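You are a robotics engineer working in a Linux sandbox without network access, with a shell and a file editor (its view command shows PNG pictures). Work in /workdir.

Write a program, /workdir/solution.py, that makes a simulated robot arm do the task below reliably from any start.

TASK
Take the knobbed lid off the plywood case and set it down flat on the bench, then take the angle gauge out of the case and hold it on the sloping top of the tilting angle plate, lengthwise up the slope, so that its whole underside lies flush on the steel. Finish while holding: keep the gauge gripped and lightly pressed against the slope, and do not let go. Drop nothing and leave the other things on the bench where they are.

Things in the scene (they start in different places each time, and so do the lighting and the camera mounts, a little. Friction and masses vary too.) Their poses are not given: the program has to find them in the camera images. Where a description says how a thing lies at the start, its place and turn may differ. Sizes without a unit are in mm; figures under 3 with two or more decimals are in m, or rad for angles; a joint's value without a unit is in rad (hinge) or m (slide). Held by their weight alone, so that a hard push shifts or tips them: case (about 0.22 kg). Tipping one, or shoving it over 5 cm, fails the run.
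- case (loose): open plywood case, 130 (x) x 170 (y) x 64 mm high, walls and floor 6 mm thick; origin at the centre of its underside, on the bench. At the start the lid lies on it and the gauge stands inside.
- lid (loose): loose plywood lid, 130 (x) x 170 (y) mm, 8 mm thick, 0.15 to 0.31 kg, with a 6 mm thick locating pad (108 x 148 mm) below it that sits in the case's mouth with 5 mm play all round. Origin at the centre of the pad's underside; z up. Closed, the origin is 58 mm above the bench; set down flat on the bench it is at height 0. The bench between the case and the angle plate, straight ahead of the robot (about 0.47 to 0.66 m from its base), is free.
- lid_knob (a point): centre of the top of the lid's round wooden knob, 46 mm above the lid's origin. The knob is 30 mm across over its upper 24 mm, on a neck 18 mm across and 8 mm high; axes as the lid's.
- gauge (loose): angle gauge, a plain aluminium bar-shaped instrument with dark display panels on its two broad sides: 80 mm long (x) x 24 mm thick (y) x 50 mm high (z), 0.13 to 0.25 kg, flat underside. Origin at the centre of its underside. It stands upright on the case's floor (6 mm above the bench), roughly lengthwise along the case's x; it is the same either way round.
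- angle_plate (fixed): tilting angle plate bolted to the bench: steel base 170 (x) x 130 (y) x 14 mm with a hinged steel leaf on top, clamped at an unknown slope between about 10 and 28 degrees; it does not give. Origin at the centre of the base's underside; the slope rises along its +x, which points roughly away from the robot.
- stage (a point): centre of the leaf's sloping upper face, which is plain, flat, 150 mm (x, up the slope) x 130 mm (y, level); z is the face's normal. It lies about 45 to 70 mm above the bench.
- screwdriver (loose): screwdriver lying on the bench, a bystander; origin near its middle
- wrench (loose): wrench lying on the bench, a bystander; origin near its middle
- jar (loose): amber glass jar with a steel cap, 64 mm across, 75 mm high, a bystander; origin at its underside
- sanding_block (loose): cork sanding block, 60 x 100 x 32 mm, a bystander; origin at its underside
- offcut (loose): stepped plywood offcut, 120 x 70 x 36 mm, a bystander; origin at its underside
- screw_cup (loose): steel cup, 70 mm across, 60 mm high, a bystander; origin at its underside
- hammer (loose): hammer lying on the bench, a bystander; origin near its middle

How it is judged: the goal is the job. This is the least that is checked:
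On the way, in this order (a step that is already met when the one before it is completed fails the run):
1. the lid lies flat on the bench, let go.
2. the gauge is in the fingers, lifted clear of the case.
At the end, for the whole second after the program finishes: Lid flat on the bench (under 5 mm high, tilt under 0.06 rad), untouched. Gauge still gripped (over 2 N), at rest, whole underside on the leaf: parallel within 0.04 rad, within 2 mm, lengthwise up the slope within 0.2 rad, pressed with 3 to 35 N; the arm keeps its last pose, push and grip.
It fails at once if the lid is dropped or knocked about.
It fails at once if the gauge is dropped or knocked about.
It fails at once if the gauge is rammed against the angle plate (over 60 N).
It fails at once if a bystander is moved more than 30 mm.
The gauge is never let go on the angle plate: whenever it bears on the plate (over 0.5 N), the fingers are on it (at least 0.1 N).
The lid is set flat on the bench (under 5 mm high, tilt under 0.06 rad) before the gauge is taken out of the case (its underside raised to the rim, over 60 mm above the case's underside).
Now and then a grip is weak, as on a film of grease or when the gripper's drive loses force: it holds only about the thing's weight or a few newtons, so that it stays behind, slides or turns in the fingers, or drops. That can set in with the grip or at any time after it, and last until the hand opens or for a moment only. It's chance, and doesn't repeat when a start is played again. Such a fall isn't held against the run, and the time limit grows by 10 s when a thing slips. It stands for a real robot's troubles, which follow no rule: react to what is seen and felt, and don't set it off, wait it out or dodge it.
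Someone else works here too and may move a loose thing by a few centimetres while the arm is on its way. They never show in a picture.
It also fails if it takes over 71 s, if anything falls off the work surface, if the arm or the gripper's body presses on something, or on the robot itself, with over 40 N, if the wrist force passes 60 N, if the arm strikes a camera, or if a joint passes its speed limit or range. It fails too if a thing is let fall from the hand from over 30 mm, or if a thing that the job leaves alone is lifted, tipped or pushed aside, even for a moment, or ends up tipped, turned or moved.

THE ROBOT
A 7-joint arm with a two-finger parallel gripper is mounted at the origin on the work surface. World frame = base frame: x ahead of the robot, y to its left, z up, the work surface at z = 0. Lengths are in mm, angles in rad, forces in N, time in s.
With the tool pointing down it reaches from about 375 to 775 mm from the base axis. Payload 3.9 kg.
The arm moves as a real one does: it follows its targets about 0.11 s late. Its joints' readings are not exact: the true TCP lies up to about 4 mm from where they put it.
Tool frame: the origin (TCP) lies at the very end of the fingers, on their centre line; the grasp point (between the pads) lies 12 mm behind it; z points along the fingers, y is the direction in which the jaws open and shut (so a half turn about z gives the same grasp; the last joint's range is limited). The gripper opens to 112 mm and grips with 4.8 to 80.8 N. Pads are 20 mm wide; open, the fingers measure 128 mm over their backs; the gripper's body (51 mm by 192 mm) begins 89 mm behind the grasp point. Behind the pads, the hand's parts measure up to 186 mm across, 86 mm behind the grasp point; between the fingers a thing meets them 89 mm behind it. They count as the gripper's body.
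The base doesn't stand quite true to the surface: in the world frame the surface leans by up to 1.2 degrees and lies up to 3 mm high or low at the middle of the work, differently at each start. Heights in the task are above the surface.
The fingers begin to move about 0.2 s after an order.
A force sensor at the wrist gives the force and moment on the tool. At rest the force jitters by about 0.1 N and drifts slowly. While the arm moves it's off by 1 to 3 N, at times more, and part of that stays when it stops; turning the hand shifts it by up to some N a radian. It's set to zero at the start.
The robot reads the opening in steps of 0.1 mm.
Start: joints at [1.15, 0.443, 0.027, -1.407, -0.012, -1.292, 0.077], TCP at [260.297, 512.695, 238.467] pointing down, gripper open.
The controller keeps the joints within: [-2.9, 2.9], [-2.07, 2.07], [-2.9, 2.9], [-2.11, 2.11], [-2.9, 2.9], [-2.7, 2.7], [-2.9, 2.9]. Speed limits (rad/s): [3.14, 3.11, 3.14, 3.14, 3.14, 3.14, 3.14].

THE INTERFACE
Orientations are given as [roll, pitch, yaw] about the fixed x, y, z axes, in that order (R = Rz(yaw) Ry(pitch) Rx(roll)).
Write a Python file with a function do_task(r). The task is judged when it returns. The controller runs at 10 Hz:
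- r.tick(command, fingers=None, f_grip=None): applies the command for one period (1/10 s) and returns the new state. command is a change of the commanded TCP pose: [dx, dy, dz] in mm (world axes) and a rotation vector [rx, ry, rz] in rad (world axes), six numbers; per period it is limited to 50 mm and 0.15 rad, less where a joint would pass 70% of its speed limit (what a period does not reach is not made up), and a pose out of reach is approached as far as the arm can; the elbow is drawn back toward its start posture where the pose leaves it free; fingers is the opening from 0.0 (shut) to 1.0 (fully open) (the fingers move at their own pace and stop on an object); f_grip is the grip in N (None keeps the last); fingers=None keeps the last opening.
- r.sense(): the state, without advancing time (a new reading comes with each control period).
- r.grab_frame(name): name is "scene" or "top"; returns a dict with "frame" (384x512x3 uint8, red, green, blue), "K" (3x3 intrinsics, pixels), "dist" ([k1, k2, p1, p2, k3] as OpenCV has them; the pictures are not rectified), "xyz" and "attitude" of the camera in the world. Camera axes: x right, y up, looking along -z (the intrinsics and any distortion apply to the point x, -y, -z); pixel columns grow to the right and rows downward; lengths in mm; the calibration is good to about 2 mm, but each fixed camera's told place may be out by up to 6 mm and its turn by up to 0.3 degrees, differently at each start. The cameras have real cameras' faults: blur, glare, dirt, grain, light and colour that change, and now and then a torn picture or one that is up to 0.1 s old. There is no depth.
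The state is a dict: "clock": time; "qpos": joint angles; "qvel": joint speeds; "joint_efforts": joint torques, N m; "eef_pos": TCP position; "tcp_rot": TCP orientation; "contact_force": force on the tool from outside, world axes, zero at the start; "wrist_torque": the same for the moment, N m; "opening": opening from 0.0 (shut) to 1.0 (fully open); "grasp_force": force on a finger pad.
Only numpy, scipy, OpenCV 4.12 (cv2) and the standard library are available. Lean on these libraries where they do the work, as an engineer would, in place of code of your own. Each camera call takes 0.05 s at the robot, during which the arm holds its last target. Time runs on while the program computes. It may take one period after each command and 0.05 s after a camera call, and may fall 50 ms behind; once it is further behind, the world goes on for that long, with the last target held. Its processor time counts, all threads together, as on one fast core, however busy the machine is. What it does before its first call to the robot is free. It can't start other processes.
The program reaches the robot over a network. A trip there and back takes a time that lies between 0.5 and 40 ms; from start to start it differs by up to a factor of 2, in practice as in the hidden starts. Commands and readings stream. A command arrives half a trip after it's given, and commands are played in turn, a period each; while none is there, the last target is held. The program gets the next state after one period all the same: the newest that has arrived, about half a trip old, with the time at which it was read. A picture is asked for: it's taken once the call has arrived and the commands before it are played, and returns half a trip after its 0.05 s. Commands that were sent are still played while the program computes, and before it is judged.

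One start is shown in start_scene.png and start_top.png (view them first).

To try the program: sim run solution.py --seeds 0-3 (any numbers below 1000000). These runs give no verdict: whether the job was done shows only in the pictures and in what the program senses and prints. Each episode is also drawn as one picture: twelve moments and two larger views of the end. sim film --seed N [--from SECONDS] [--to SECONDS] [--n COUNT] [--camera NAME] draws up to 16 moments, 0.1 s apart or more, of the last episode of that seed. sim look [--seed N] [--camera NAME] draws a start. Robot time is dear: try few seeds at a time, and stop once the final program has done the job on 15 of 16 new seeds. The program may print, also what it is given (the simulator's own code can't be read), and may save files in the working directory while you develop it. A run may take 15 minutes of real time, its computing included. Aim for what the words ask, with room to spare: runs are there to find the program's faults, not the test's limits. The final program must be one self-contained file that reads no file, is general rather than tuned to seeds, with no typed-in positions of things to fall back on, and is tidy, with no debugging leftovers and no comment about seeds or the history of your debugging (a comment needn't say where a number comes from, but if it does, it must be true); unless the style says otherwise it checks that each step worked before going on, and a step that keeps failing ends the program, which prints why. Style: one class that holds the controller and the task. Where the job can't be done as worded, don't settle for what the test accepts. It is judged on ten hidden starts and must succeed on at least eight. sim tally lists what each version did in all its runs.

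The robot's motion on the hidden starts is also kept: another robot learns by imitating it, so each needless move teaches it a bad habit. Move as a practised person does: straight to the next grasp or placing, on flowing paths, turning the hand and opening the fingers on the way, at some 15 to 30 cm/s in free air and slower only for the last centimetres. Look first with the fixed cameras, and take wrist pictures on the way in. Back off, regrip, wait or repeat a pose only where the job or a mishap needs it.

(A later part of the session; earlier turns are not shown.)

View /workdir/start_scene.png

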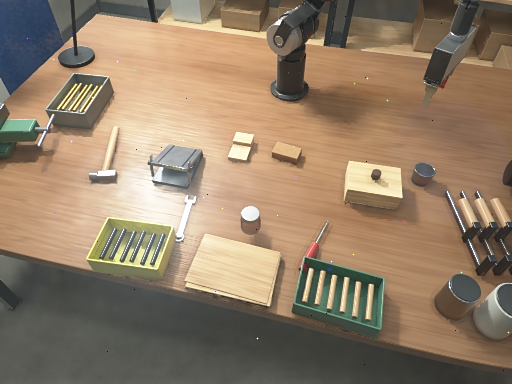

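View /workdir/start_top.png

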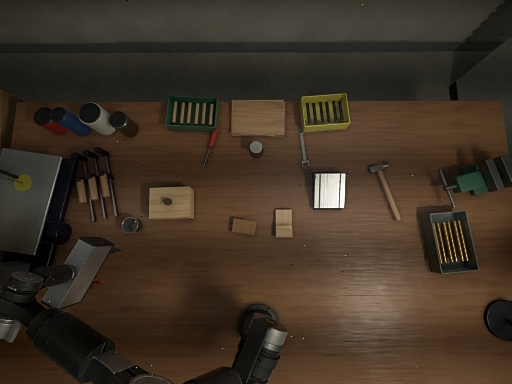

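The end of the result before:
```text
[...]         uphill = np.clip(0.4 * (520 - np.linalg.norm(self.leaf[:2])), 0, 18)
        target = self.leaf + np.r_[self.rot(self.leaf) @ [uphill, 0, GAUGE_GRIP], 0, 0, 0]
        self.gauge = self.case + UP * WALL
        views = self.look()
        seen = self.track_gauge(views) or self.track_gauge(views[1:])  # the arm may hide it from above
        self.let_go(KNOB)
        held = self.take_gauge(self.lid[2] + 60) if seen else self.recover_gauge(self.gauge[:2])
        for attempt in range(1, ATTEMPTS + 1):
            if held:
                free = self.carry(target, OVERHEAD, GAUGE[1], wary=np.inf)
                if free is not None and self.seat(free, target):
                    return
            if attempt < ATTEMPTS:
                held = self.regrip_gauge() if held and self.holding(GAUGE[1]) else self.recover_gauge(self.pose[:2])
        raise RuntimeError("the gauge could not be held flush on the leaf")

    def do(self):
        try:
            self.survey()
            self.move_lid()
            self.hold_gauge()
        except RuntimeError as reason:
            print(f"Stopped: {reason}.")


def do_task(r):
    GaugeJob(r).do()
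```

```bash
cd /workdir; grep -n -i -e dbg -e seed -e 'print(' solution.py; sim run solution.py --seeds 100-107 --film | grep -v printed
```

```text
554:                print(f"The gauge is held flush with {recent[2]:.0f} N, bearing {centre[0]:.0f} mm along "
595:                print("The lid is on the bench.")
598:                print("The grip on the lid is weak; gripping it anew.")
604:            print("The lid is not in the fingers; looking for it.")
611:                    print("The lid has come to lie flat on the bench.")
620:        print("The gauge sits badly in the fingers; setting it down to grip it anew.")
632:        print("The gauge is not in the fingers; looking for it.")
664:            print(f"Stopped: {reason}.")
seed 100: ran (19.32 s, 0.29 s of it while the program computed)
  peaks (forces smoothed over 0.04 s; joint_speed as a share of its limit): {'wrist_N': 31.47, 'joint_speed': 0.17}
    The lid is on the bench.
    The gauge is held flush with 17 N, bearing -2 mm along and 3 mm across from the middle of its underside.
seed 101: ran (20.0 s, 0.28 s of it while the program computed)
  peaks (forces smoothed over 0.04 s; joint_speed as a share of its limit): {'wrist_N': 18.05, 'joint_speed': 0.4}
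    The lid is on the bench.
    The gauge is held flush with 19 N, bearing -5 mm along and -5 mm across from the middle of its underside.
seed 102: ran (22.62 s, 0.3 s of it while the program computed)
  peaks (forces smoothed over 0.04 s; joint_speed as a share of its limit): {'wrist_N': 23.07, 'joint_speed': 0.24}
    The lid is on the bench.
    The gauge is held flush with 17 N, bearing 14 mm along and 6 mm across from the middle of its underside.
seed 103: ran (19.02 s, 0.3 s of it while the program computed)
  peaks (forces smoothed over 0.04 s; joint_speed as a share of its limit): {'wrist_N': 24.79, 'joint_speed': 0.26}
    The lid is on the bench.
    The gauge is held flush with 14 N, bearing -11 mm along and 9 mm across from the middle of its underside.
seed 104: ran (19.39 s, 0.28 s of it while the program computed)
  peaks (forces smoothed over 0.04 s; joint_speed as a share of its limit): {'wrist_N': 17.68, 'joint_speed': 0.24}
    The lid is on the bench.
    The gauge is held flush with 19 N, bearing 11 mm along and 9 mm across from the middle of its underside.
seed 105: ran (19.71 s, 0.28 s of it while the program computed)
  peaks (forces smoothed over 0.04 s; joint_speed as a share of its limit): {'wrist_N': 26.87, 'joint_speed': 0.19}
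    The lid is on the bench.
    The gauge is held flush with 17 N, bearing 0 mm along and 6 mm across from the middle of its underside.
seed 106: ran (18.91 s, 0.29 s of it while the program computed)
  peaks (forces smoothed over 0.04 s; joint_speed as a share of its limit): {'wrist_N': 26.56, 'joint_speed': 0.38}
    The lid is on the bench.
    The gauge is held flush with 10 N, bearing -11 mm along and 5 mm across from the middle of its underside.
seed 107: ran (23.21 s, 0.29 s of it while the program computed)
  peaks (forces smoothed over 0.04 s; joint_speed as a share of its limit): {'wrist_N': 20.11, 'joint_speed': 0.3}
    The lid is on the bench.
    The gauge is held flush with 14 N, bearing 8 mm along and 1 mm across from the middle of its underside.
seed 100 drawn, picture: /workdir/pics/film_63_100.png
seed 101 drawn, picture: /workdir/pics/film_63_101.png
seed 102 drawn, picture: /workdir/pics/film_63_102.png
seed 103 drawn, picture: /workdir/pics/film_63_103.png
seed 104 drawn, picture: /workdir/pics/film_63_104.png
seed 105 drawn, picture: /workdir/pics/film_63_105.png
seed 106 drawn, picture: /workdir/pics/film_63_106.png
seed 107 drawn, picture: /workdir/pics/film_63_107.png
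8 run
```

```bash
cd /workdir; sim run solution.py --seeds 108-115 --film | grep -v -e printed -e drawn; sim tally | tail -3; python - <<'E'
import cv2,glob,numpy as np
ims=[cv2.imread(sorted(glob.glob(f'pics/film_*_{s}.png'))[-1]) for s in range(100,116)]
c=[cv2.resize(i[800:1010,740:1100],None,fx=1.5,fy=1.5,interpolation=cv2.INTER_CUBIC) for i in ims]
cv2.imwrite('pics/ends.png',np.vstack([np.hstack(c[i:i+4]) for i in range(0,16,4)]))
E
```

View /workdir/pics/ends.png

```text
seed 108: ran (18.5 s, 0.28 s of it while the program computed)
  peaks (forces smoothed over 0.04 s; joint_speed as a share of its limit): {'wrist_N': 21.72, 'joint_speed': 0.31}
    The lid is on the bench.
    The gauge is held flush with 14 N, bearing -11 mm along and 10 mm across from the middle of its underside.
seed 109: ran (20.78 s, 0.26 s of it while the program computed)
  peaks (forces smoothed over 0.04 s; joint_speed as a share of its limit): {'wrist_N': 21.8, 'joint_speed': 0.34}
    The lid is on the bench.
    The gauge is held flush with 13 N, bearing 11 mm along and -9 mm across from the middle of its underside.
seed 110: ran (21.31 s, 0.29 s of it while the program computed)
  peaks (forces smoothed over 0.04 s; joint_speed as a share of its limit): {'wrist_N': 19.52, 'joint_speed': 0.21}
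    The lid is on the bench.
    The gauge is held flush with 17 N, bearing -7 mm along and -0 mm across from the middle of its underside.
seed 111: ran (19.62 s, 0.29 s of it while the program computed)
  peaks (forces smoothed over 0.04 s; joint_speed as a share of its limit): {'wrist_N': 47.21, 'joint_speed': 0.27}
    The lid is on the bench.
    The gauge is held flush with 14 N, bearing 11 mm along and 8 mm across from the middle of its underside.
seed 112: ran (18.48 s, 0.27 s of it while the program computed)
  peaks (forces smoothed over 0.04 s; joint_speed as a share of its limit): {'wrist_N': 24.17, 'joint_speed': 0.39}
    The lid is on the bench.
    The gauge is held flush with 17 N, bearing -11 mm along and 5 mm across from the middle of its underside.
seed 113: ran (23.61 s, 0.29 s of it while the program computed)
  peaks (forces smoothed over 0.04 s; joint_speed as a share of its limit): {'wrist_N': 22.12, 'joint_speed': 0.25}
    The lid is on the bench.
    The gauge is held flush with 8 N, bearing 29 mm along and 1 mm across from the middle of its underside.
seed 114: ran (20.22 s, 0.3 s of it while the program computed)
  peaks (forces smoothed over 0.04 s; joint_speed as a share of its limit): {'wrist_N': 23.59, 'joint_speed': 0.37}
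    The lid is on the bench.
    The gauge is held flush with 16 N, bearing 1 mm along and -5 mm across from the middle of its underside.
seed 115: ran (24.89 s, 0.28 s of it while the program computed)
  peaks (forces smoothed over 0.04 s; joint_speed as a share of its limit): {'wrist_N': 17.2, 'joint_speed': 0.35}
    The lid is on the bench.
    The gauge sits badly in the fingers; setting it down to grip it anew.
    The gauge is held flush with 14 N, bearing -5 mm along and -5 mm across from the middle of its underside.
8 run
version 19, dev/run.py: 1 runs, on seeds 33; peak wrist force 18 N, highest fall 0 mm, largest shift of a thing to be left alone 0 mm
version 20, dev/run.py: 1 runs, on seeds 8; peak wrist force 36 N, highest fall 0 mm, largest shift of a thing to be left alone 0 mm
version 21, solution.py as it stands: 16 runs, on seeds 100-115; peak wrist force 47 N, highest fall 0 mm, largest shift of a thing to be left alone 0 mm
```

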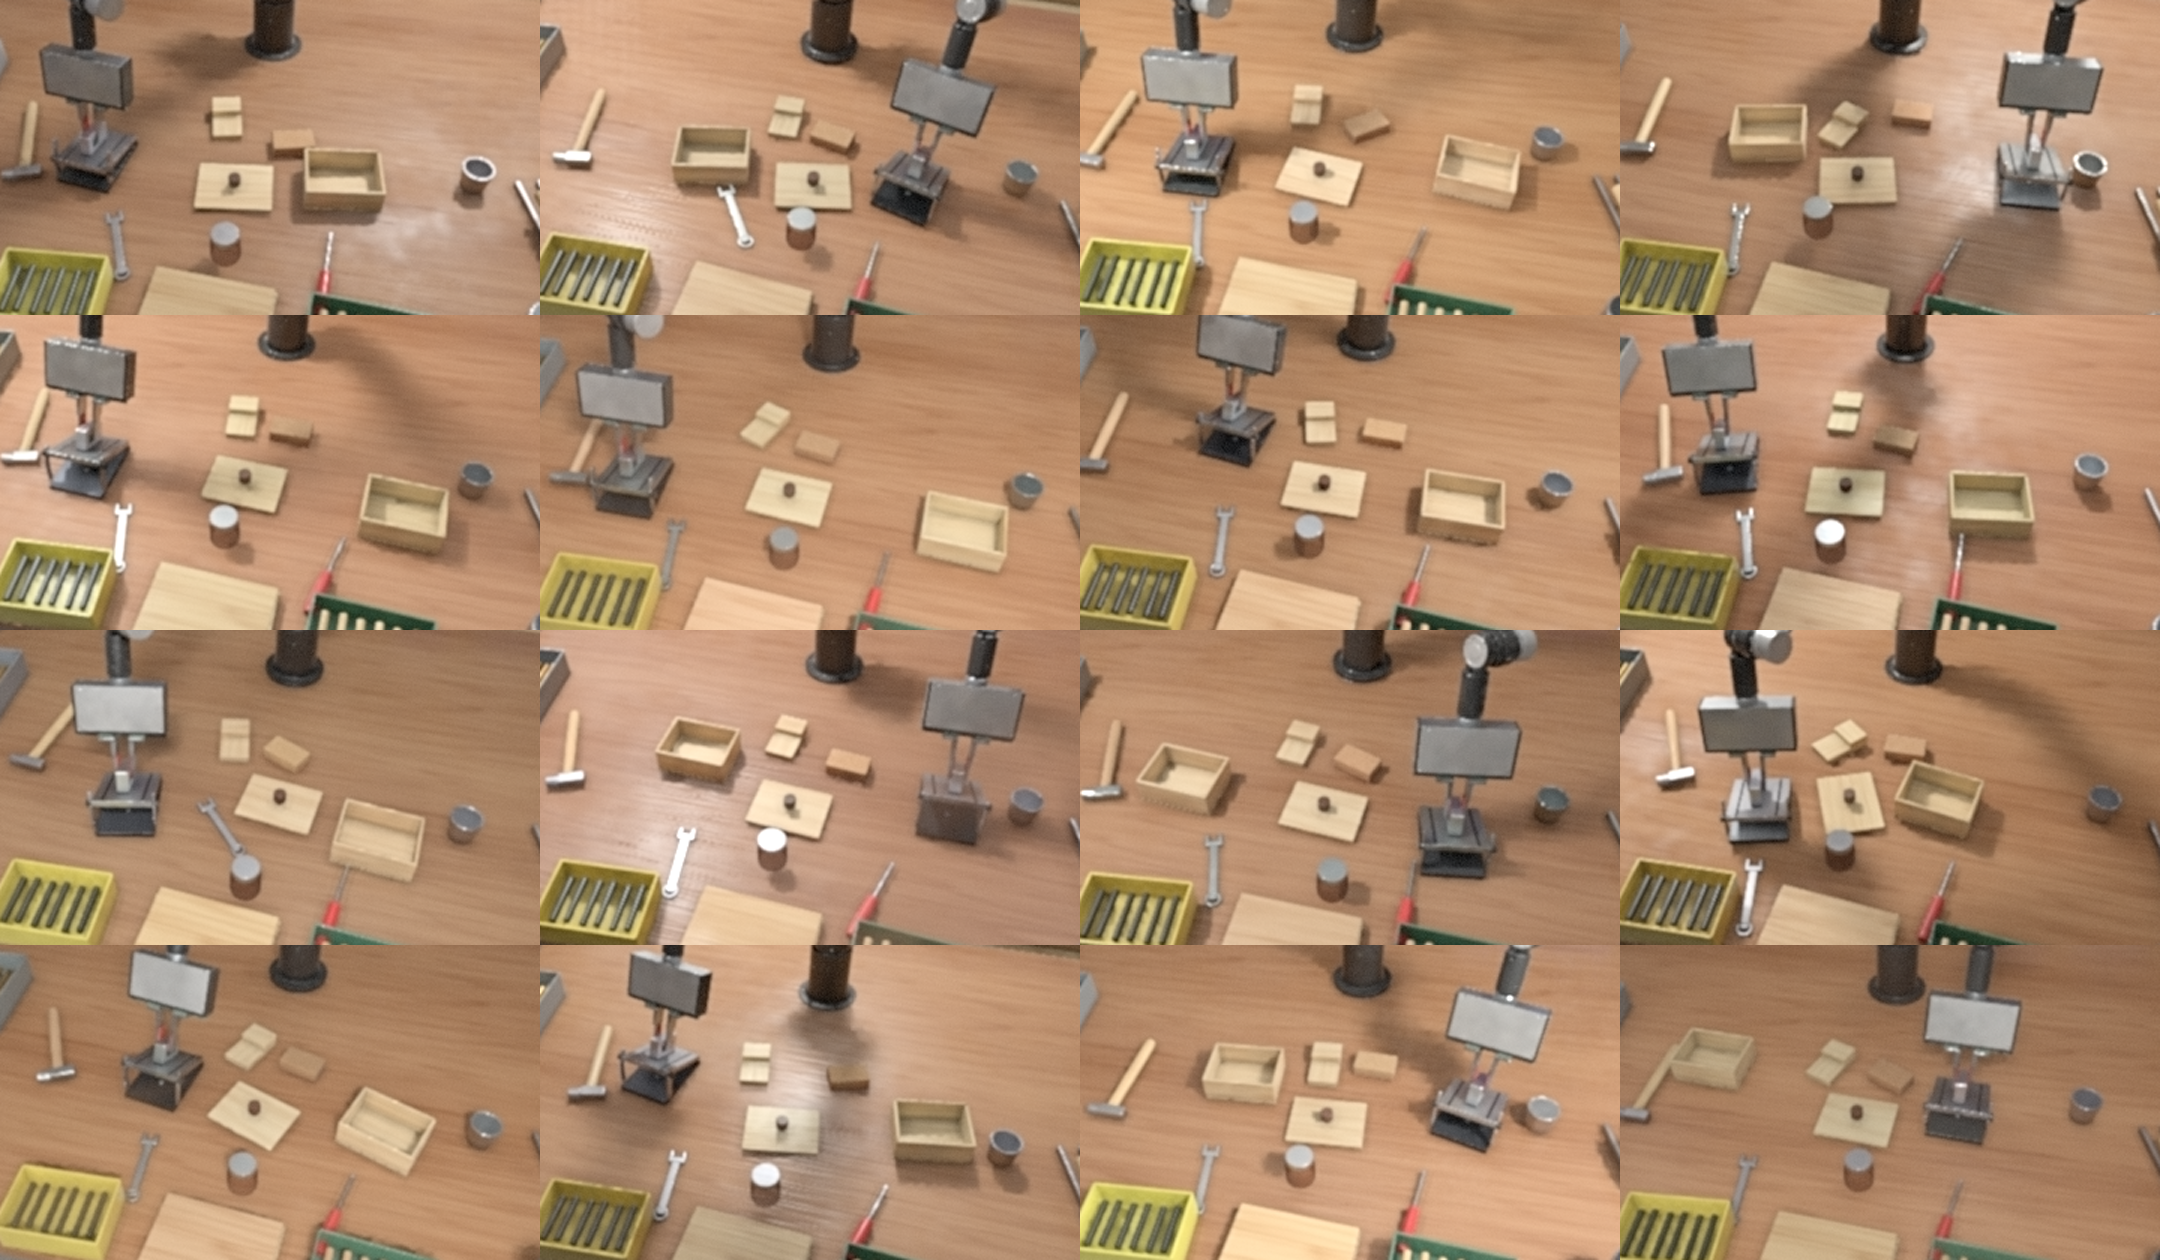

